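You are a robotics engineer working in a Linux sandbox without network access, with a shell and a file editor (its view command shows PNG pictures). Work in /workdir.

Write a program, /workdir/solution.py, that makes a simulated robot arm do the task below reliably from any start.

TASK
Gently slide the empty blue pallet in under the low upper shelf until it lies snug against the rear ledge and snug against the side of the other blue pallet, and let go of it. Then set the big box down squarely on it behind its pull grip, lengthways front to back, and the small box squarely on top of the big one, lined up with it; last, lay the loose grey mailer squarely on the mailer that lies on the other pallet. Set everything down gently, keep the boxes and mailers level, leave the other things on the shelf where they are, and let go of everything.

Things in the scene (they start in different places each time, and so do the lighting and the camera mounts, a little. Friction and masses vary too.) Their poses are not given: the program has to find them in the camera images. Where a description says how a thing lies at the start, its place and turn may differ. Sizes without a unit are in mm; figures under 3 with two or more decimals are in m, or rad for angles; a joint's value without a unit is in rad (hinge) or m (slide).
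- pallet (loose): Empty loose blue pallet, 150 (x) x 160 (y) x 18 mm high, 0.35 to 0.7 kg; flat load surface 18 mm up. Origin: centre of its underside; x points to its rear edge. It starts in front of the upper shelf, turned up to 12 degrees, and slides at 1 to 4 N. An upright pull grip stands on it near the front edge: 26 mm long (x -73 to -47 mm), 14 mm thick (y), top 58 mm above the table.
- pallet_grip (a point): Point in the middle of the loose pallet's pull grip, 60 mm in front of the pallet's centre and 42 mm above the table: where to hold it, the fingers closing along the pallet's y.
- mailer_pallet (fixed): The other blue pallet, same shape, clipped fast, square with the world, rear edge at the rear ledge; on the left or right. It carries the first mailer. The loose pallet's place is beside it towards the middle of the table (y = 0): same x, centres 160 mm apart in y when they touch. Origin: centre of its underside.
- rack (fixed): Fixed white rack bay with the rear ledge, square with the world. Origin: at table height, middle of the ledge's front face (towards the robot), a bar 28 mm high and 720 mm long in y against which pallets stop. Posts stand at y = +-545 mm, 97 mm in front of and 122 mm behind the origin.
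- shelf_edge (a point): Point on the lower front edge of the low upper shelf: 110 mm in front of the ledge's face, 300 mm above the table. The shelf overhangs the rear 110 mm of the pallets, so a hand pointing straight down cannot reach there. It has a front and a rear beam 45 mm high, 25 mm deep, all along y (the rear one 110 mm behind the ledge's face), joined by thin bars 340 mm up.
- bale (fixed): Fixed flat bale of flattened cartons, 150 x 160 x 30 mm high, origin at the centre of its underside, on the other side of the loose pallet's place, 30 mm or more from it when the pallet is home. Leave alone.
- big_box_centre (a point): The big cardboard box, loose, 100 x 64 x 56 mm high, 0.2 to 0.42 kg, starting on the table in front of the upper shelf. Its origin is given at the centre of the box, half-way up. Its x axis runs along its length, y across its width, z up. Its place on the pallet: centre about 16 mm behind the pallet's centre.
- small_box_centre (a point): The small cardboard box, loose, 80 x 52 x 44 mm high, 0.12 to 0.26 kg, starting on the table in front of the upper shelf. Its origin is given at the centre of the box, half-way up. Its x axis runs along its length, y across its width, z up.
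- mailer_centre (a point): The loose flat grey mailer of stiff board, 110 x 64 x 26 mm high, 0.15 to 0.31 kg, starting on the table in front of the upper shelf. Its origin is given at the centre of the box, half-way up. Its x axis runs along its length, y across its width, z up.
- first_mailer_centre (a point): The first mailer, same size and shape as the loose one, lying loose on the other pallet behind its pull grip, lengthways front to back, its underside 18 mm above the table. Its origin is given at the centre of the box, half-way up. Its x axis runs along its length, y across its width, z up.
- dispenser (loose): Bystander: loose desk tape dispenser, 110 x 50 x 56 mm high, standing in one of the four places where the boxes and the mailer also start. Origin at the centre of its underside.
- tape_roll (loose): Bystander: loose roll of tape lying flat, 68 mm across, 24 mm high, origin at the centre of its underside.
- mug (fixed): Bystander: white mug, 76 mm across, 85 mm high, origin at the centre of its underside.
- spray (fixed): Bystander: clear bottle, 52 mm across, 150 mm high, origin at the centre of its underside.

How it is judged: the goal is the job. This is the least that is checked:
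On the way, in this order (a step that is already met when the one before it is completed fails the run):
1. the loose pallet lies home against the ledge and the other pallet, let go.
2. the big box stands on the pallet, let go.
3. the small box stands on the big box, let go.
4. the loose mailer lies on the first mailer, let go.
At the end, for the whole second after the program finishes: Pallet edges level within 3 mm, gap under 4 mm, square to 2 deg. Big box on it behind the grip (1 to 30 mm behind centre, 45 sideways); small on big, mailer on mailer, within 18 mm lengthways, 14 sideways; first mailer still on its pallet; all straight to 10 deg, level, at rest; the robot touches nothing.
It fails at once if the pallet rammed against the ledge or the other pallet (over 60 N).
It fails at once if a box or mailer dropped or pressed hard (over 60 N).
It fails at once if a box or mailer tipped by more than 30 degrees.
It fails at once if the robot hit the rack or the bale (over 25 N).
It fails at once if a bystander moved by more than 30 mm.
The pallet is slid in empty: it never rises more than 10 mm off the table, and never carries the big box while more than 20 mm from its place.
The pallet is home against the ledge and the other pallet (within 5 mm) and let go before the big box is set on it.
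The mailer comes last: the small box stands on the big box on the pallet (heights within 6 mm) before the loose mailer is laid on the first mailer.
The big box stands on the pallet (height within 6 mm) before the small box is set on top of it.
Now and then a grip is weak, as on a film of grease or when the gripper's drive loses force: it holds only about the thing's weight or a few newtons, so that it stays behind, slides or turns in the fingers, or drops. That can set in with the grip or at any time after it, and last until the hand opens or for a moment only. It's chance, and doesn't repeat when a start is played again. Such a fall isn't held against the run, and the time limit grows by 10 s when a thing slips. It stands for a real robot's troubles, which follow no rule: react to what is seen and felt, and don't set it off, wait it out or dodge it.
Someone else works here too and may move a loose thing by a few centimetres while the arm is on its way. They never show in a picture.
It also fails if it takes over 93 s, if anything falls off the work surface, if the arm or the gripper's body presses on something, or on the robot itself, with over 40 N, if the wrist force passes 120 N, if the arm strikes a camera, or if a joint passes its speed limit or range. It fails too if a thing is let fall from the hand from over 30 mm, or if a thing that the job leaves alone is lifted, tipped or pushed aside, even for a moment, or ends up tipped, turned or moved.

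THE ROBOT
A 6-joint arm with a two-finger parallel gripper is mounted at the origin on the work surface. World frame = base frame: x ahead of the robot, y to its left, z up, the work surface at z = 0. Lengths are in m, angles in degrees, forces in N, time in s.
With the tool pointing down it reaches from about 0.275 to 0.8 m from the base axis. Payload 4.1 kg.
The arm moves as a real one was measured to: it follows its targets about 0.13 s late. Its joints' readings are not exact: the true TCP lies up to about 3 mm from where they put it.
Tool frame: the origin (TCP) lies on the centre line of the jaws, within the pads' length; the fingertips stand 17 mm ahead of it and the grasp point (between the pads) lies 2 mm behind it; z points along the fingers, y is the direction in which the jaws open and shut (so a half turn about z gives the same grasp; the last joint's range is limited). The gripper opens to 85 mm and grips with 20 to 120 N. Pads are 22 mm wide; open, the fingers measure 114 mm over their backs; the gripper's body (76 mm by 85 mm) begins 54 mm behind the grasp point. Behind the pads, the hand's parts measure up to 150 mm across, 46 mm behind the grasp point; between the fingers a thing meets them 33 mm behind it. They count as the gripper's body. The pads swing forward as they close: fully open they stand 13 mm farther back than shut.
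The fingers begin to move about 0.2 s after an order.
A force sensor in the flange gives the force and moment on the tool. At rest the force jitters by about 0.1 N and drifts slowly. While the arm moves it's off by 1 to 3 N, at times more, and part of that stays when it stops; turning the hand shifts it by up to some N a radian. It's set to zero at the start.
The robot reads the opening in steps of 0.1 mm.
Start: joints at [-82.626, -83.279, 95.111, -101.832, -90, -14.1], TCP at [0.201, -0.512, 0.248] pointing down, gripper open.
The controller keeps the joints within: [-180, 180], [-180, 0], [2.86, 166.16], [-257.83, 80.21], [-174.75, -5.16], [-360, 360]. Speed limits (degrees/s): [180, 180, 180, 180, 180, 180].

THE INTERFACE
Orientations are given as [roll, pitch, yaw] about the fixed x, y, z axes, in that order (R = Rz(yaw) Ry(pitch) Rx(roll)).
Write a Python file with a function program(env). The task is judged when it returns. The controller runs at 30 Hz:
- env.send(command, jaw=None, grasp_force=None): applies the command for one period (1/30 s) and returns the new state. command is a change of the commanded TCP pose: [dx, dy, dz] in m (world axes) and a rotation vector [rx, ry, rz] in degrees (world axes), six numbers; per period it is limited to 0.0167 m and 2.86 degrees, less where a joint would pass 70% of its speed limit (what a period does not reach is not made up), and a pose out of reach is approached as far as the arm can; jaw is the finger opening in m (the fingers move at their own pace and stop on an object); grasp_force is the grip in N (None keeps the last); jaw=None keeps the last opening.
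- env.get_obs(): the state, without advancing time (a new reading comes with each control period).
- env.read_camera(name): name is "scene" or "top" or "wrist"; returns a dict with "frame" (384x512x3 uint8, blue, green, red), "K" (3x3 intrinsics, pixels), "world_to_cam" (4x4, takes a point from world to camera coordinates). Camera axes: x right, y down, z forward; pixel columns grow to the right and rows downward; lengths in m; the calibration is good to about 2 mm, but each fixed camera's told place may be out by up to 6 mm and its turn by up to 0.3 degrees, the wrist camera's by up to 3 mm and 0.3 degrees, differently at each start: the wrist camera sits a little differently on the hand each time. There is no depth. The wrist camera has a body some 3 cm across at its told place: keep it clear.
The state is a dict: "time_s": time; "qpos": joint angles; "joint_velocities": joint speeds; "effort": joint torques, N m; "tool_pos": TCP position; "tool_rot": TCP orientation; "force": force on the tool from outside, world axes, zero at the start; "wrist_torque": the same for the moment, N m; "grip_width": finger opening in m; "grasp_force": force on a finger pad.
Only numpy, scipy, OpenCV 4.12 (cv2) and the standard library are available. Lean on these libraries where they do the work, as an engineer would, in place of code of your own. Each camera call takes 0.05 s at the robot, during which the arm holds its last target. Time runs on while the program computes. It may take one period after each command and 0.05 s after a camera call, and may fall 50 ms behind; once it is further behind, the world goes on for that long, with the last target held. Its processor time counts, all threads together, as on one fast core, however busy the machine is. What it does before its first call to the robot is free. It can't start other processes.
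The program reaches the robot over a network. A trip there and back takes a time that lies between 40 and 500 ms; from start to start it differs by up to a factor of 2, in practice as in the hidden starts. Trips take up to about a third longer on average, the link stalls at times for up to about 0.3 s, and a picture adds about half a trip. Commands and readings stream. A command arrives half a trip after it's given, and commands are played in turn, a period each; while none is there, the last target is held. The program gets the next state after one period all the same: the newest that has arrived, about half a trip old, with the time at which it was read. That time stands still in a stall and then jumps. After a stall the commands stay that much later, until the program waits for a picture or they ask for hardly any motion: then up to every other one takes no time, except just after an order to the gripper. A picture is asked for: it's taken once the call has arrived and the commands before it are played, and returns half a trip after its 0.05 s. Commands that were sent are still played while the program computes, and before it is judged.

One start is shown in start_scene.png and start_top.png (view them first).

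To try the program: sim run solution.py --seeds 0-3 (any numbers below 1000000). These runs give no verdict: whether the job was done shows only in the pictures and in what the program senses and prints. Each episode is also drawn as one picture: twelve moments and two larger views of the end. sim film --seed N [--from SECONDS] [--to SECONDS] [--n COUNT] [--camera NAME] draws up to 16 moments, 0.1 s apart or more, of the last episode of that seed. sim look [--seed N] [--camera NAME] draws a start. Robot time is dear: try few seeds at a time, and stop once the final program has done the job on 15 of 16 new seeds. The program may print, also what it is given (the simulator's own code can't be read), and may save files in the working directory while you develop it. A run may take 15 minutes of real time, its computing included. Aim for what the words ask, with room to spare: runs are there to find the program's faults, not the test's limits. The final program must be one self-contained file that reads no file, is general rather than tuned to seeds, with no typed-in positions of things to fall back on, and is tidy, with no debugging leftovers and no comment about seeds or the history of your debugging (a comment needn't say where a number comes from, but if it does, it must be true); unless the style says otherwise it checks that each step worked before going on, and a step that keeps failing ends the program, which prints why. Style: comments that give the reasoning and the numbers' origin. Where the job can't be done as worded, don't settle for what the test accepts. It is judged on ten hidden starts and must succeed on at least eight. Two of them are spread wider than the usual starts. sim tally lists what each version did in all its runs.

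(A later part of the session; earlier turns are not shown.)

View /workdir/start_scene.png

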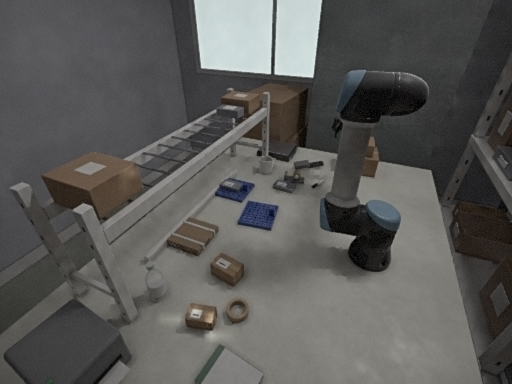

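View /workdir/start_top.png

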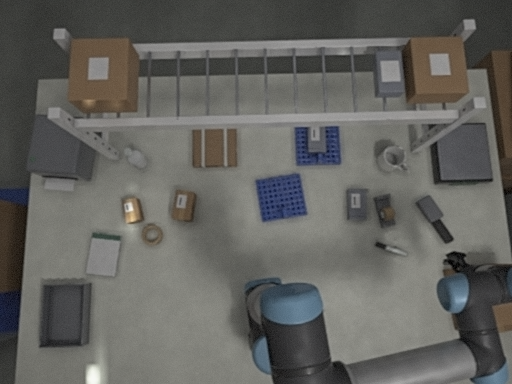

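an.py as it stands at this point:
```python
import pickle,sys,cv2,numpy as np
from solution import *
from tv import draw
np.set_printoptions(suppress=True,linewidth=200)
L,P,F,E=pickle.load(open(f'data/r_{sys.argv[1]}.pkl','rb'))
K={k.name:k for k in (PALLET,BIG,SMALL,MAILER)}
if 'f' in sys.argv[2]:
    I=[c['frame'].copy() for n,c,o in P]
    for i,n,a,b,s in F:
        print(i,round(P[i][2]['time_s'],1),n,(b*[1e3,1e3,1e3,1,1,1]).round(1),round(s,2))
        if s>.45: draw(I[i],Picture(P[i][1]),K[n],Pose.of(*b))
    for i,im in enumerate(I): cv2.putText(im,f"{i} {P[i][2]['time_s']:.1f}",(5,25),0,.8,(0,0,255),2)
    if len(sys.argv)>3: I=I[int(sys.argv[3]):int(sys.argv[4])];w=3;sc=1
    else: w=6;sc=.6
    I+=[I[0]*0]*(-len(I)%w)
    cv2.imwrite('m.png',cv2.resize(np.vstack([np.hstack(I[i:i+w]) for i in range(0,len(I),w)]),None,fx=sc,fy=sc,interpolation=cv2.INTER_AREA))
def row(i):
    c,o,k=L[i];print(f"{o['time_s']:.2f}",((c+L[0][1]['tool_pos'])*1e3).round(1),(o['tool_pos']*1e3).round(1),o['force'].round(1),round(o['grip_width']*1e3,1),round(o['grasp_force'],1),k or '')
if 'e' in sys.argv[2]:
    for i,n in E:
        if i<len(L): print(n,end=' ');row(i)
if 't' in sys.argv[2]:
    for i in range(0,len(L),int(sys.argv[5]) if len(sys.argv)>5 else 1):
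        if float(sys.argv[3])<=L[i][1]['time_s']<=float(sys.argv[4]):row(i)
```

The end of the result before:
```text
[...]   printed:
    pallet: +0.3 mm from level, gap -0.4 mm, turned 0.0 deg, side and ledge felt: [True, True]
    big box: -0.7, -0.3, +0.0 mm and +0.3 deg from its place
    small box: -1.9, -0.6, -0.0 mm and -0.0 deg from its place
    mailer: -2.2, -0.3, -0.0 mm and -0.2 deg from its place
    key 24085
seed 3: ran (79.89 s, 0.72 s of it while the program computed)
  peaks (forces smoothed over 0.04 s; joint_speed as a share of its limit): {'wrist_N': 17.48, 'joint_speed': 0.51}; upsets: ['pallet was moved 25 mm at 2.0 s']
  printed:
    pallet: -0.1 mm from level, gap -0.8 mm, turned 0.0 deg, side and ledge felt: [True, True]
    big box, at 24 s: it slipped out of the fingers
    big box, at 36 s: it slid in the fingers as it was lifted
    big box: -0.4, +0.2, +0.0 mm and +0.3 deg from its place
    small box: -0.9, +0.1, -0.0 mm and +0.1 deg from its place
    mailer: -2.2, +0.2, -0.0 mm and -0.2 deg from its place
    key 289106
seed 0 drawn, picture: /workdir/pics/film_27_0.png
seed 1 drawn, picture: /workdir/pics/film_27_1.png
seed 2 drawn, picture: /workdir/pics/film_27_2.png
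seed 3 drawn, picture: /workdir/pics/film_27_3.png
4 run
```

```bash
cd /workdir; python3 an.py 154033 t 12 19 4; echo; python3 an.py 289106 fe | cut -c1-120; python3 an.py 289106 t 22 26 2
```

View /workdir/m.png

```text
12.07 [591.3  17.   43.9] [590.3  16.   44. ] [-6.5 -3.4 -0.9] 13.6 25.0 
12.19 [594.5  20.2  43.9] [591.1  16.7  44. ] [-6.9 -3.9 -1.6] 13.6 25.0 
12.32 [598.   23.7  43.9] [593.4  18.9  44. ] [-7.6 -2.8 -1. ] 13.6 25.0 
12.46 [599.6  25.2  43.9] [596.8  22.3  44. ] [-7.5 -3.2 -1.2] 13.6 24.9 
12.59 [599.6  25.3  43.9] [599.   24.5  44. ] [-6.9 -2.9 -1.2] 13.6 24.9 
12.72 [599.6  25.6  43.9] [599.6  25.   44. ] [-7.  -3.5 -1.2] 13.6 25.0 
12.87 [599.6  26.3  43.9] [599.7  25.3  44. ] [-5.9 -4.2 -1.4] 13.6 24.8 
12.99 [599.6  26.9  43.9] [599.7  25.8  44. ] [-5.5 -4.7 -1.1] 13.6 24.8 
13.13 [599.6  27.6  43.9] [599.7  26.5  44. ] [-5.7 -4.2 -0.9] 13.6 24.8 
13.26 [599.6  28.3  43.9] [599.7  27.1  44. ] [-5.6 -4.6 -1.7] 13.6 24.8 
13.39 [599.6  28.9  43.9] [599.7  27.8  44. ] [-5.8 -4.6 -1.3] 13.6 24.8 
13.53 [599.6  29.6  43.9] [599.7  28.5  44. ] [-6.4 -4.  -1.2] 13.6 24.8 
13.66 [599.6  30.3  43.9] [599.7  28.6  44. ] [ -6.1 -10.8  -2.1] 13.6 24.9 
13.79 [599.6  29.   43.9] [599.7  28.6  44. ] [ -6.1 -12.4  -2.9] 13.6 24.8 
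13.93 [599.7  29.   43.9] [599.7  28.5  44. ] [-5.6 -7.5 -1.6] 13.6 24.9 
14.06 [600.   29.   43.9] [599.7  28.5  44. ] [-7.4 -6.7 -0.9] 13.6 25.1 
14.19 [600.2  29.   43.9] [599.9  28.5  44. ] [-8.2 -7.1 -0.4] 13.6 25.3 
14.33 [600.5  29.   43.9] [600.1  28.6  43.9] [-8.4 -6.5 -0.8] 13.6 25.4 
14.46 [600.8  29.   43.9] [600.4  28.6  43.9] [-8.3 -6.9 -1.1] 13.6 25.5 
14.60 [601.   29.   43.9] [600.6  28.6  43.9] [-8.4 -6.4 -1. ] 13.6 25.6 
14.72 [601.3  29.   43.9] [600.9  28.6  43.9] [-8.7 -6.8 -1.5] 13.6 25.8 
14.86 [601.6  29.   43.9] [601.1  28.6  43.9] [-8.7 -6.9 -1.5] 13.6 25.9 
14.99 [601.8  29.   43.9] [601.4  28.6  43.9] [-8.1 -6.6 -1.5] 13.6 26.0 
15.13 [602.1  29.   43.9] [601.7  28.6  43.9] [-8.8 -6.6 -1.3] 13.6 26.1 
15.26 [602.4  29.   43.9] [601.9  28.6  43.8] [-8.9 -6.9 -1.3] 13.6 26.3 
15.39 [602.6  29.   43.9] [602.2  28.6  43.8] [-8.7 -7.1 -1.5] 13.6 26.4 
15.53 [602.9  29.   43.9] [602.4  28.6  43.8] [-9.1 -7.1 -1.8] 13.6 26.5 
15.65 [603.2  29.   43.9] [602.7  28.6  43.8] [-8.  -7.4 -1.8] 13.6 26.6 
15.80 [603.4  29.   43.9] [603.   28.6  43.8] [-8.3 -6.5 -1.9] 13.6 26.7 
15.93 [603.7  29.   43.9] [603.2  28.6  43.8] [-8.5 -6.1 -2.2] 13.6 26.8 
16.06 [604.   29.   43.9] [603.5  28.6  43.8] [-8.2 -6.4 -1.8] 13.6 26.9 
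16.19 [604.2  29.   43.9] [603.8  28.6  43.8] [-8.  -6.1 -1.9] 13.6 27.0 
16.32 [604.5  29.   43.9] [604.   28.6  43.8] [-9.1 -6.3 -1.3] 13.6 27.1 
16.40 [604.8  29.   43.9] [604.2  28.6  43.8] [-9.3 -6.5 -1.6] 13.6 27.1 
16.60 [605.   29.   43.9] [604.6  28.6  43.8] [-8.5 -6.3 -1.4] 13.6 27.2 
16.73 [605.2  29.   43.9] [604.8  28.6  43.8] [-8.6 -5.7 -2.1] 13.6 27.3 
16.87 [605.5  29.   43.9] [605.1  28.6  43.8] [-8.5 -6.  -1.9] 13.6 27.4 
16.99 [605.8  29.   43.9] [605.3  28.6  43.8] [-8.5 -6.8 -1.7] 13.6 27.5 
17.12 [606.   29.   43.9] [605.6  28.6  43.8] [-8.5 -6.5 -1.2] 13.6 27.7 
17.26 [606.3  29.   43.9] [605.9  28.6  43.8] [-8.6 -6.4 -1.4] 13.6 27.8 
17.39 [606.5  29.   43.9] [606.1  28.6  43.8] [-8.2 -7.1 -1.5] 13.6 27.9 {'jaw': 0.05}
17.52 [606.5  29.   43.9] [606.3  28.6  43.8] [-9.  -7.  -1.9] 13.6 28.0 
17.65 [606.5  29.   43.9] [606.5  28.8  43.9] [-6.2 -3.2 -3.5] 17.2 0.0 
17.79 [606.5  29.   43.9] [606.5  29.   43.9] [-6.6 -2.9 -2.9] 38.2 0.0 
17.93 [606.2  29.   44.6] [606.5  29.   43.9] [-6.3 -2.7 -2.6] 50.0 0.0 
18.05 [600.9  29.   59.3] [606.3  29.   44.3] [-5.7 -2.6 -2.7] 50.0 0.0 
18.19 [590.8  33.5  88.5] [602.2  29.   54.5] [-6.8 -4.9 -4.8] 50.0 0.0 
18.33 [588.3  59.1 103. ] [593.5  32.8  81.3] [-5.1 -4.2 -0.8] 50.0 0.0 
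18.38 [590.1  92.1 108.1] [591.6  37.   88.5] [-4.9 -2.9  0.3] 50.0 0.0 
18.59 [590.8 105.  109.9] [589.1  68.2 104.3] [-7.1 -3.8 -2. ] 50.0 0.0 
18.73 [590.9 105.5 110. ] [590.2  90.8 107.9] [-5.8 -1.3 -2.6] 50.0 0.0 
18.86 [590.9 105.5 110. ] [590.8 103.2 109.7] [-5.2 -1.5 -2.3] 50.0 0.0 
18.99 [590.9 105.5 110. ] [590.8 105.3 110. ] [-5.2 -3.7 -2.7] 50.0 0.0 

1 4.1 mailer [671.5 179.3  47.1   0.    0.    1.4] 0.87
1 4.1 pallet [656.8 178.9  19.5   0.   -0.    0.5] 0.94
2 5.8 pallet [482.8  32.3  18.    0.   -0.    3.9] 0.19
2 5.8 pallet [466.6  61.6  19.    0.   -0.    3.9] 0.93
3 7.0 pallet [467.   61.8  18.5   0.    0.    3.9] 1.0
4 8.1 pallet [466.6  61.8  19.    0.    0.    4. ] 0.89
5 9.9 pallet [467.   59.8  19.1   0.   -0.    4.4] 0.81
6 11.0 pallet [467.    7.3  19.    0.   -0.    0.7] 0.84
7 13.3 pallet [646.3   6.7  19.4  -0.    0.    0.4] 0.79
7 13.3 pallet [646.3   6.7  19.4  -0.    0.    0.4] 0.79
8 18.7 pallet [657.6  19.5  19.5   0.    0.    0.5] 0.87
8 18.7 pallet [656.3 178.6  19.5   0.   -0.    0.5] 0.84
9 20.8 big box [ 392.6 -176.8   56.1   -0.     0.    14.2] 0.97
10 21.7 big box [ 392.8 -176.4   55.6   -0.     0.    14.1] 0.93
11 23.4 big box [ 392.9 -176.4   56.3   -0.     1.2   14.1] 0.94
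12 26.0 big box [ 391.9 -176.1   56.6    0.8    0.5   14.3] 0.95
12 26.0 big box [ 391.9 -176.1   56.7    0.8    0.5   14.3] 0.95
12 26.0 big box [ 391.9 -176.1   56.7    0.8    0.5   14.3] 0.95
12 26.0 big box [ 376.  -172.5  123.1   -2.3   20.4   12.1] 0.23
13 27.3 big box [ 392.9 -176.5   55.5   -0.     0.    14.2] 0.94
14 28.2 big box [ 392.8 -176.4   55.8   -0.     0.    14.3] 0.9
15 29.9 big box [ 393.  -176.3   56.3   -0.     1.1   14.2] 0.93
16 31.2 big box [ 391.5 -176.5  120.2    0.     6.2   14.3] 0.87
17 32.5 big box [ 392.8 -176.2   66.2    0.     1.3   14.1] 0.86
18 37.4 big box [ 391.5 -176.    56.7    0.9    0.7   14.5] 0.94
18 37.4 big box [ 391.5 -176.    56.7    0.9    0.7   14.5] 0.94
18 37.4 big box [ 391.5 -176.    56.7    0.9    0.7   14.5] 0.94
18 37.4 big box [ 376.  -172.2  123.5   -3.3   21.5   12.1] 0.25
19 38.7 big box [ 392.5 -176.4   55.5   -0.     0.    14.3] 0.92
20 39.6 big box [ 392.4 -176.3   55.8   -0.     0.    14.4] 0.9
21 41.4 big box [ 392.6 -176.3   56.3   -0.     1.    14.3] 0.94
22 42.6 big box [ 392.5 -176.1  126.4    0.     0.7   14.3] 0.89
23 44.2 big box [527.4  19.6 126.8   0.   -0.1   0.6] 0.84
23 44.2 pallet [655.5  19.7  19.5  -0.    0.    0.5] 0.91
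24 46.7 big box [670.2  19.9  85.5   0.    0.7   0.4] 0.91
25 49.8 big box [670.1  20.1  75.5   0.    0.    0.8] 0.9
26 52.5 small box [ 438.4 -503.9   44.6    0.     0.    -5.2] 0.94
27 53.4 small box [ 438.2 -503.7   44.9    0.     0.    -5.3] 0.94
28 55.0 small box [ 438.6 -503.6   44.6   -0.     0.4   -5.5] 0.82
29 56.3 small box [ 438.6 -503.5  132.1    0.     0.7   -5.5] 0.82
30 58.9 small box [525.   19.9 132.5   0.    0.5   1.1] 0.69
30 58.9 small box [525.   19.9 132.5  -0.    0.4   1.1] 0.69
30 58.9 big box [669.4  20.4  75.9   0.    0.    0.8] 0.93
31 61.0 small box [669.4  20.6 129.3   0.    0.4   0.8] 0.92
32 64.3 small box [668.6  20.5 119.9   0.    0.    1. ] 0.9
33 66.8 mailer [435.4 482.5  28.8  -0.    0.   11.1] 0.95
34 67.9 mailer [435.4 482.8  28.1  -0.    0.   11.1] 0.89
35 69.6 mailer [436.4 483.7  24.5   0.   -1.7  10.2] 0.85
36 70.8 mailer [436.1 482.9  99.   -0.    0.3  10.9] 0.9
37 72.8 mailer [526.  178.6  99.6   0.    1.9   2.3] 0.81
37 72.8 mailer [669.6 179.5  47.5   0.    0.    1.1] 0.84
38 75.0 mailer [669.3 179.5  83.7  -0.    1.2   1. ] 0.89
39 78.5 mailer [667.4 179.6  73.5   0.    0.    0.9] 0.78
39 78.5 mailer [667.4 179.6  73.5  -0.    0.    0.9] 0.78
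move 0.38 [ 201.4 -511.7  248.3] [ 201.3 -511.8  248.3] [ 0.  -0.1 -0. ] 85.4 0.0 
look 4.08 [592.5 175.  110. ] [592.5 175.  110. ] [-2.2  0.3 -0.9] 85.4 0.0 {'jaw': 0.06}
open 4.08 [592.5 175.  110. ] [592.5 175.  110. ] [-2.2  0.3 -0.9] 85.4 0.0 {'jaw': 0.06}
move 4.12 [592.4 174.9 110. ] [592.5 175.  110. ] [-2.2  0.2 -0.7] 85.4 0.0 
look 5.87 [392.9  27.2 118.2] [392.9  27.2 118.2] [-0.1  0.1 -0.9] 59.9 0.0 
move 5.87 [392.9  27.2 118.2] [392.9  27.2 118.2] [-0.1  0.1 -0.9] 59.9 0.0 
move 6.20 [392.8  27.8 118.2] [392.8  27.5 118.2] [-0.3  0.  -0.5] 59.9 0.0 
look 7.06 [376.9  55.5 119. ] [376.9  55.5 119.1] [-1.5 -0.7 -0.9] 59.9 0.0 
move 7.06 [376.9  55.5 119. ] [376.9  55.5 119.1] [-1.5 -0.7 -0.9] 59.9 0.0 
look 8.08 [392.2  56.6  81.6] [392.2  56.7  81.6] [-1.4 -0.5 -1. ] 59.9 0.0 
move 8.08 [392.2  56.6  81.6] [392.2  56.7  81.6] [-1.4 -0.5 -1. ] 59.9 0.0 
grip 9.07 [406.7  57.6  45. ] [406.7  57.6  45. ] [-1.3  0.4 -0.8] 59.9 0.0 {'jaw': 0.0, 'grasp_force': 25}
look 9.95 [406.7  57.6  45. ] [406.8  57.6  45.1] [-1.6 -0.2  0.5] 13.6 25.5 
move 9.95 [406.7  57.6  45. ] [406.8  57.6  45.1] [-1.6 -0.2  0.5] 13.6 25.5 
look 11.03 [406.8   8.8  45.1] [406.8   8.9  45.1] [-1.5  1.7 -0.2] 13.6 25.8 
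move 11.03 [406.8   8.8  45.1] [406.8   8.9  45.1] [-1.5  1.7 -0.2] 13.6 25.8 
look 13.29 [586.1   8.7  45.1] [586.2   8.7  45.4] [-4.  -0.   2.9] 13.6 26.1 
move 13.29 [586.1   8.7  45.1] [586.2   8.7  45.4] [-4.  -0.   2.9] 13.6 26.1 
touch 14.06 [594.9  18.1  45.1] [595.   17.6  45.4] [-3.7 -1.4  2.9] 13.6 25.9 
touch 15.43 [595.   21.9  45.1] [595.2  21.6  45.4] [ -2.7 -14.1   1.1] 13.6 26.0 
open 16.99 [597.1  21.9  45.1] [597.3  21.3  45.4] [-4.  -5.3  2.1] 13.6 26.6 {'jaw': 0.05}
move 17.52 [597.1  21.9  45.2] [597.1  21.9  45.1] [-1.9 -0.2 -1.1] 50.0 0.0 
look 18.73 [586.8  98.9 110. ] [586.8  98.9 110. ] [-0.8 -0.3 -1.2] 50.0 0.0 {'jaw': 0.078}
open 18.73 [586.8  98.9 110. ] [586.8  98.9 110. ] [-0.8 -0.3 -1.2] 50.0 0.0 {'jaw': 0.078}
move 18.77 [586.7  98.8 110. ] [586.8  98.9 110. ] [-1.2 -0.3 -1.1] 50.0 0.0 
look 20.84 [ 367.2 -185.4  119. ] [ 367.2 -185.5  119.2] [-0.9 -0.2 -1.2] 78.0 0.0 
move 20.84 [ 367.2 -185.4  119. ] [ 367.2 -185.5  119.2] [-0.9 -0.2 -1.2] 78.0 0.0 
look 21.76 [ 377.5 -178.1   82.2] [ 377.4 -178.1   82.2] [-1.6 -0.5 -0.6] 78.0 0.0 
move 21.76 [ 377.5 -178.1   82.2] [ 377.4 -178.1   82.2] [-1.6 -0.5 -0.6] 78.0 0.0 
grip 22.79 [ 392.2 -174.1   44.6] [ 392.2 -174.1   44.7] [-1.5 -0.2 -0.3] 78.0 0.0 {'jaw': 0.048, 'grasp_force': 25}
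look 23.46 [ 392.2 -174.1   44.7] [ 392.2 -174.1   44.7] [-0.6 -0.3 -1.1] 63.9 6.7 
move 23.46 [ 392.2 -174.1   44.7] [ 392.2 -174.1   44.7] [-0.6 -0.3 -1.1] 63.9 6.7 
open 24.01 [ 392.2 -174.1  101.8] [ 392.3 -174.3   79.7] [-0.8  0.  -1.6] 51.9 0.0 {'jaw': 0.078}
move 24.50 [ 392.2 -174.1  101.9] [ 392.2 -174.1  101.8] [-1.7  0.3 -1.3] 78.0 0.0 
look 26.16 [ 343.  -176.5  170. ] [ 343.  -176.5  170. ] [-0.4 -0.1 -0.9] 78.0 0.0 {'jaw': 0.078}
open 26.16 [ 343.  -176.5  170. ] [ 343.  -176.5  170. ] [-0.4 -0.1 -0.9] 78.0 0.0 {'jaw': 0.078}
move 26.18 [ 343.  -176.5  169.9] [ 343.  -176.5  170. ] [-0.4 -0.1 -0.7] 78.0 0.0 
look 27.30 [ 362.3 -181.2  119.7] [ 362.3 -181.2  119.8] [-1.9 -0.5 -1.1] 78.0 0.0 
move 27.30 [ 362.3 -181.2  119.7] [ 362.3 -181.2  119.8] [-1.9 -0.5 -1.1] 78.0 0.0 
look 28.24 [ 377.8 -177.8   81.5] [ 377.8 -177.8   81.6] [-2.  -0.5 -0.6] 78.0 0.0 
move 28.24 [ 377.8 -177.8   81.5] [ 377.8 -177.8   81.6] [-2.  -0.5 -0.6] 78.0 0.0 
grip 29.27 [ 392.3 -174.1   44.8] [ 392.2 -174.    44.8] [-2.  -0.3 -0.8] 78.0 0.0 {'jaw': 0.048, 'grasp_force': 25}
look 29.97 [ 392.3 -174.1   44.9] [ 392.3 -174.1   44.9] [-1.5  0.1  1.4] 63.5 28.1 
move 29.97 [ 392.3 -174.1   44.9] [ 392.3 -174.1   44.9] [-1.5  0.1  1.4] 63.5 28.1 
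look 31.20 [ 392.3 -174.1  115.6] [ 392.1 -174.   115.4] [-1.1 -0.1 -3.6] 63.3 27.9 
move 31.20 [ 392.3 -174.1  115.6] [ 392.1 -174.   115.4] [-1.1 -0.1 -3.6] 63.3 27.9 
look 32.52 [ 394.1 -173.7   61.6] [ 394.  -173.6   61.4] [-2.1 -0.6 -3.7] 63.3 27.9 
move 32.52 [ 394.1 -173.7   61.6] [ 394.  -173.6   61.4] [-2.1 -0.6 -3.7] 63.3 27.9 
touch 33.14 [ 394.1 -173.8   54.3] [ 394.  -173.7   54.4] [-1.4  0.2 -2.5] 63.3 27.9 
open 34.26 [ 394.1 -173.8   50. ] [ 394.  -173.7   49.7] [-0.8 -0.  -3.8] 63.3 30.4 {'jaw': 0.078}
move 34.66 [ 394.1 -173.8   50.1] [ 394.1 -173.8   50. ] [-0.9  0.1 -1.1] 78.0 0.0 
open 35.76 [ 365.1 -181.2  125. ] [ 365.1 -181.2  125. ] [-0.7 -0.7 -1.2] 78.0 0.0 {'jaw': 0.078}
move 35.79 [ 365.  -181.2  125.1] [ 365.1 -181.2  125. ] [-0.2 -0.8 -1.1] 78.0 0.0 
look 37.58 [ 343.  -176.3  170. ] [ 343.  -176.3  170. ] [-0.7 -0.1 -0.1] 78.0 0.0 {'jaw': 0.078}
open 37.58 [ 343.  -176.3  170. ] [ 343.  -176.3  170. ] [-0.7 -0.1 -0.1] 78.0 0.0 {'jaw': 0.078}
move 37.62 [ 343.  -176.4  169.9] [ 343.  -176.3  170. ] [-0.6 -0.2 -0.2] 78.0 0.0 
look 38.73 [ 361.9 -181.2  119.8] [ 361.9 -181.2  119.9] [-1.3 -0.5 -0.5] 78.0 0.0 
move 38.73 [ 361.9 -181.2  119.8] [ 361.9 -181.2  119.9] [-1.3 -0.5 -0.5] 78.0 0.0 
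look 39.67 [ 377.4 -177.8   81.6] [ 377.4 -177.8   81.6] [-1.8  0.4 -0.2] 78.0 0.0 
move 39.67 [ 377.4 -177.8   81.6] [ 377.4 -177.8   81.6] [-1.8  0.4 -0.2] 78.0 0.0 
grip 40.71 [ 391.8 -174.    44.8] [ 391.8 -174.    44.8] [-2.2 -0.3 -0.6] 78.0 0.0 {'jaw': 0.048, 'grasp_force': 25}
look 41.40 [ 391.8 -174.    44.8] [ 391.9 -174.1   44.9] [-2.6  0.3  2.3] 63.5 27.7 
move 41.40 [ 391.8 -174.    44.8] [ 391.9 -174.1   44.9] [-2.6  0.3  2.3] 63.5 27.7 
look 42.61 [ 391.9 -173.9  115.6] [ 391.7 -173.9  115.4] [-0.9  0.5 -4.4] 63.5 28.0 
move 42.61 [ 391.9 -173.9  115.6] [ 391.7 -173.9  115.4] [-0.9  0.5 -4.4] 63.5 28.0 
look 44.23 [527.8  22.  115.6] [527.5  22.  115.3] [-2.  -0.4 -3.6] 63.5 28.0 
move 44.23 [527.8  22.  115.6] [527.5  22.  115.3] [-2.  -0.4 -3.6] 63.5 28.0 
move 45.60 [670.6  22.3 115.5] [670.3  22.3 115.1] [-2.1 -0.2 -3.9] 63.5 28.0 
look 46.74 [670.6  22.3  74. ] [670.4  22.3  73.6] [-0.9 -0.4 -3.1] 63.5 28.0 
move 46.74 [670.6  22.3  74. ] [670.4  22.3  73.6] [-0.9 -0.4 -3.1] 63.5 28.0 
touch 47.38 [670.8  22.3  66.4] [670.6  22.3  66.2] [-1.8 -0.9 -3.6] 63.5 28.0 
open 48.15 [670.8  22.3  64.7] [670.7  22.3  64.4] [-1.4  0.  -2.6] 63.5 28.1 {'jaw': 0.078}
move 48.52 [670.7  22.3  64.7] [670.8  22.3  64.7] [-1.5  0.2 -0.9] 77.8 0.0 
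look 49.79 [580.8  21.2 109.7] [580.8  21.2 109.7] [-0.6 -0.2 -1.3] 78.0 0.0 {'jaw': 0.066}
open 49.79 [580.8  21.2 109.7] [580.8  21.2 109.7] [-0.6 -0.2 -1.3] 78.0 0.0 {'jaw': 0.066}
move 49.83 [580.7  21.  109.7] [580.8  21.2 109.7] [-0.5 -0.4 -1. ] 78.0 0.0 
look 52.52 [ 412.1 -505.   107. ] [ 412.1 -505.   107.2] [-1.   0.8 -1.3] 66.0 0.0 
move 52.52 [ 412.1 -505.   107. ] [ 412.1 -505.   107.2] [-1.   0.8 -1.3] 66.0 0.0 
look 53.40 [ 423.7 -500.1   70.6] [ 423.6 -500.1   70.6] [-1.3 -0.2 -0.7] 66.0 0.0 
move 53.40 [ 423.7 -500.1   70.6] [ 423.6 -500.1   70.6] [-1.3 -0.2 -0.7] 66.0 0.0 
grip 54.37 [ 438.4 -501.3   33.9] [ 438.4 -501.3   33.9] [-1.  -0.2  0. ] 66.0 0.0 {'jaw': 0.036, 'grasp_force': 25}
look 55.04 [ 438.4 -501.3   34. ] [ 438.5 -501.4   34. ] [-1.4 -0.7  0.6] 51.5 27.5 
move 55.04 [ 438.4 -501.3   34. ] [ 438.5 -501.4   34. ] [-1.4 -0.7  0.6] 51.5 27.5 
look 56.32 [ 438.5 -501.2  121.9] [ 438.4 -501.2  121.6] [-1.1 -0.7 -4.2] 51.5 27.2 
move 56.32 [ 438.5 -501.2  121.9] [ 438.4 -501.2  121.6] [-1.1 -0.7 -4.2] 51.5 27.2 
look 59.01 [524.8  22.3 121.9] [524.6  22.3 121.6] [-1.9  0.1 -4.2] 51.5 27.2 
move 59.01 [524.8  22.3 121.9] [524.6  22.3 121.6] [-1.9  0.1 -4.2] 51.5 27.2 
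move 60.37 [669.1  22.8 121.6] [668.8  22.8 121.2] [-1.6 -0.6 -4.1] 51.5 27.2 
look 61.02 [669.1  22.8 118.9] [669.   22.8 118.6] [-1.9 -0.4 -1.9] 51.5 27.2 
move 61.02 [669.1  22.8 118.9] [669.   22.8 118.6] [-1.9 -0.4 -1.9] 51.5 27.2 
touch 61.65 [669.1  22.6 112. ] [668.9  22.6 111.9] [-0.8  0.4 -2.2] 51.5 27.2 
open 62.65 [669.1  22.6 108.6] [669.1  22.6 108.5] [-1.1 -0.1 -0.9] 51.5 27.4 {'jaw': 0.066}
move 63.04 [669.   22.6 108.7] [669.1  22.6 108.6] [-2.1 -0.2 -0.6] 66.0 0.0 
look 64.33 [579.1  21.4 153.6] [579.1  21.4 153.6] [-0.2 -0.2 -0.6] 66.0 0.0 {'jaw': 0.078}
open 64.33 [579.1  21.4 153.6] [579.1  21.4 153.6] [-0.2 -0.2 -0.6] 66.0 0.0 {'jaw': 0.078}
move 64.38 [579.1  21.5 153.6] [579.1  21.4 153.7] [-0.5 -0.3 -0.9] 66.0 0.0 
look 66.88 [412.2 474.6  95. ] [412.2 474.5  95.2] [-2.7 -0.8 -1.3] 78.0 0.0 
move 66.88 [412.2 474.6  95. ] [412.2 474.5  95.2] [-2.7 -0.8 -1.3] 78.0 0.0 
look 67.96 [420.3 482.   60.8] [420.3 482.   60.8] [-2.3 -0.1 -0.9] 78.0 0.0 
move 67.96 [420.3 482.   60.8] [420.3 482.   60.8] [-2.3 -0.1 -0.9] 78.0 0.0 
grip 68.92 [434.9 485.1  23.1] [434.8 485.1  23.2] [-1.5 -0.8 -0.1] 78.0 0.0 {'jaw': 0.048, 'grasp_force': 25}
look 69.61 [434.9 485.1  23.2] [435.  485.2  23.3] [-1.7 -0.4  0.8] 63.2 29.2 
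move 69.61 [434.9 485.1  23.2] [435.  485.2  23.3] [-1.7 -0.4  0.8] 63.2 29.2 
look 70.78 [434.9 485.1  95.8] [434.7 485.   95.4] [-1.6  0.6 -4.3] 63.2 28.8 
move 70.78 [434.9 485.1  95.8] [434.7 485.   95.4] [-1.6  0.6 -4.3] 63.2 28.8 
look 72.83 [525.3 181.   95.8] [525.  181.   95.5] [-1.7  0.3 -3.6] 63.2 28.8 
move 72.83 [525.3 181.   95.8] [525.  181.   95.5] [-1.7  0.3 -3.6] 63.2 28.8 
move 74.15 [668.8 181.9  92.8] [668.4 181.9  92.4] [-1.9  0.7 -3.6] 63.2 28.8 
look 75.08 [668.8 181.9  79.4] [668.6 181.9  79. ] [-1.6 -0.  -2.7] 63.2 28.8 
move 75.08 [668.8 181.9  79.4] [668.6 181.9  79. ] [-1.6 -0.  -2.7] 63.2 28.8 
touch 75.78 [669.  181.9  71.6] [668.7 181.9  71.3] [-1.8 -0.  -3.4] 63.2 28.8 
open 76.82 [669.  181.9  68.1] [669.  181.9  67.8] [-0.3 -0.2 -1.5] 63.2 29.0 {'jaw': 0.078}
move 77.21 [668.9 181.9  68.1] [669.  181.9  68.1] [-1.1  0.4 -1.1] 78.0 0.0 
22.06 [ 383.5 -176.3   67. ] [ 378.9 -177.8   78.8] [-1.6 -0.1 -1. ] 78.0 0.0 
22.12 [ 385.7 -175.8   61.4] [ 380.1 -177.4   75.6] [-1.8 -2.  -0.9] 78.0 0.0 
22.19 [ 387.8 -175.2   55.8] [ 382.1 -176.9   70.6] [-1.8 -0.1 -0.1] 78.0 0.0 
22.26 [ 389.8 -174.7   50.7] [ 384.2 -176.3   65.4] [-2.1  0.6  0.3] 78.0 0.0 
22.32 [ 391.3 -174.4   47. ] [ 386.3 -175.8   59.9] [-2.8  0.9 -0.2] 78.0 0.0 
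22.39 [ 392.  -174.2   45.1] [ 388.3 -175.2   54.7] [-2.4  0.7 -1.4] 78.0 0.0 
22.46 [ 392.2 -174.1   44.7] [ 390.  -174.7   50.2] [-3.   0.5 -0.4] 78.0 0.0 
22.52 [ 392.2 -174.1   44.6] [ 391.2 -174.3   47.1] [-0.7 -1.2 -0.2] 78.0 0.0 
22.59 [ 392.2 -174.1   44.6] [ 391.8 -174.1   45.5] [-1.5 -0.6 -0.6] 78.0 0.0 
22.66 [ 392.2 -174.1   44.6] [ 392.  -174.1   44.9] [-1.6 -0.5 -0.8] 78.0 0.0 
22.73 [ 392.2 -174.1   44.6] [ 392.2 -174.1   44.7] [-1.5 -0.5 -0.8] 78.0 0.0 
22.79 [ 392.2 -174.1   44.6] [ 392.2 -174.1   44.7] [-1.5 -0.2 -0.3] 78.0 0.0 {'jaw': 0.048, 'grasp_force': 25}
22.85 [ 392.2 -174.1   44.6] [ 392.2 -174.1   44.6] [-1.4 -0.  -0.4] 78.0 0.0 
22.93 [ 392.2 -174.1   44.6] [ 392.2 -174.1   44.6] [-1.3 -0.3 -0.4] 78.0 0.0 
22.99 [ 392.2 -174.1   44.6] [ 392.2 -174.1   44.6] [-1.6 -0.2 -0.5] 78.0 0.0 
23.06 [ 392.2 -174.1   44.6] [ 392.2 -174.1   44.6] [-1.2 -0.  -0.8] 74.6 0.0 
23.12 [ 392.2 -174.1   44.6] [ 392.2 -174.1   44.6] [-1.4 -0.4 -0.3] 65.3 0.0 
23.19 [ 392.2 -174.1   44.6] [ 392.3 -174.2   44.8] [-1.4 -0.   1.7] 63.5 27.8 
23.26 [ 392.2 -174.1   44.6] [ 392.3 -174.2   44.8] [-1.5 -0.2  2.1] 63.5 27.8 
23.46 [ 392.2 -174.1   44.7] [ 392.2 -174.1   44.7] [-0.6 -0.3 -1.1] 63.9 6.7 
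23.54 [ 392.2 -174.1   45.9] [ 392.2 -174.1   44.7] [-0.8 -0.2 -1.3] 63.9 5.7 
23.61 [ 392.2 -174.1   50. ] [ 392.2 -174.1   44.7] [-0.7 -0.8 -1.8] 63.9 5.6 
23.68 [ 392.2 -174.1   57.5] [ 392.2 -174.1   45.5] [-1.6 -0.3 -1.6] 63.9 5.4 
23.73 [ 392.2 -174.1   67.1] [ 392.1 -174.1   47.5] [-1.1 -0.4 -1.8] 63.9 5.0 
23.80 [ 392.2 -174.1   77.1] [ 392.1 -174.1   52.3] [-1.1  0.  -3.2] 63.9 4.0 
23.88 [ 392.2 -174.1   87.1] [ 392.2 -174.1   60.8] [-1.3  1.6 -1.9] 63.8 3.2 
23.94 [ 392.2 -174.1   97.1] [ 392.2 -174.2   69.9] [-1.5  1.2 -0.6] 61.7 0.0 
24.01 [ 392.2 -174.1  101.8] [ 392.3 -174.3   79.7] [-0.8  0.  -1.6] 51.9 0.0 {'jaw': 0.078}
24.06 [ 392.2 -174.1  101.8] [ 392.3 -174.4   87.1] [-1.2  0.9 -2. ] 48.1 0.0 
24.14 [ 392.2 -174.1  101.8] [ 392.4 -174.5   97.1] [-2.3 -0.2 -0.5] 48.0 0.0 
24.21 [ 392.2 -174.1  101.8] [ 392.4 -174.4  100.3] [-1.3 -0.  -0.7] 48.0 0.0 
24.27 [ 392.2 -174.1  101.8] [ 392.3 -174.2  101.3] [-2.1  0.5 -1.3] 51.5 0.0 
24.34 [ 392.2 -174.1  101.8] [ 392.2 -174.2  101.6] [-1.7  0.4 -1.7] 61.1 0.0 
24.40 [ 392.2 -174.1  101.8] [ 392.2 -174.1  101.7] [-1.9  0.3 -1.3] 69.4 0.0 
24.47 [ 392.2 -174.1  101.8] [ 392.2 -174.1  101.8] [-1.8 -0.2 -0.6] 77.4 0.0 
24.54 [ 392.  -174.2  102.2] [ 392.2 -174.1  101.8] [-1.6  0.  -1.5] 78.0 0.0 
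24.61 [ 391.  -174.4  105. ] [ 392.2 -174.1  101.8] [-1.7  0.4 -1.4] 78.0 0.0 
24.66 [ 388.4 -175.1  111.5] [ 392.1 -174.1  101.9] [-2.   0.4 -1.4] 78.0 0.0 
24.74 [ 384.6 -176.   121.4] [ 391.4 -174.2  103.6] [-1.3 -1.  -1.9] 78.0 0.0 
24.81 [ 380.3 -177.1  132.4] [ 389.7 -174.6  107.9] [-0.9 -0.2 -2.5] 78.0 0.0 
24.88 [ 376.  -178.2  143.6] [ 386.8 -175.4  115.2] [-1.  -0.  -1.2] 78.0 0.0 
24.94 [ 371.7 -179.3  154.7] [ 383.2 -176.5  124.8] [-0.9 -0.5 -1.2] 78.0 0.0 
25.01 [ 367.4 -180.2  164.7] [ 379.2 -177.7  135.4] [-1.1  0.6 -0.2] 78.0 0.0 
25.07 [ 363.1 -180.6  171.7] [ 375.  -178.9  146.4] [-0.6 -0.8 -2.8] 78.0 0.0 
25.13 [ 358.9 -180.2  174.3] [ 371.2 -179.8  155.6] [-0.9  0.3 -2. ] 78.0 0.0 
25.20 [ 354.6 -179.4  173.9] [ 366.9 -180.6  164.6] [-2.3  0.2  0.1] 78.0 0.0 
25.27 [ 350.5 -178.4  172.5] [ 362.6 -180.7  170.3] [-0.8 -0.9 -0.9] 78.0 0.0 
25.33 [ 346.7 -177.5  171.3] [ 358.3 -180.1  172.6] [-1.2 -1.2  0.9] 78.0 0.0 
25.41 [ 344.2 -176.8  170.4] [ 353.6 -178.9  172.5] [-0.9  1.1 -0.7] 78.0 0.0 
25.48 [ 343.2 -176.6  170.1] [ 349.7 -177.9  171.7] [-0.3 -0.4 -0.1] 78.0 0.0 
25.54 [ 343.  -176.5  170. ] [ 346.6 -177.1  170.9] [-0.2  0.5 -0.6] 78.0 0.0 
25.61 [ 343.  -176.5  170. ] [ 344.7 -176.7  170.5] [-1.  -0.2 -0.7] 78.0 0.0 
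25.68 [ 343.  -176.5  170. ] [ 343.7 -176.5  170.2] [-0.8 -0.8  0.1] 78.0 0.0 
25.74 [ 343.  -176.5  170. ] [ 343.3 -176.4  170.1] [-1.2  0.3 -0.5] 78.0 0.0 
25.81 [ 343.  -176.5  170. ] [ 343.1 -176.5  170. ] [-0.5  0.2 -0.6] 78.0 0.0 
25.88 [ 343.  -176.5  170. ] [ 343.  -176.5  170. ] [-0.9 -0.2 -0.6] 78.0 0.0
```

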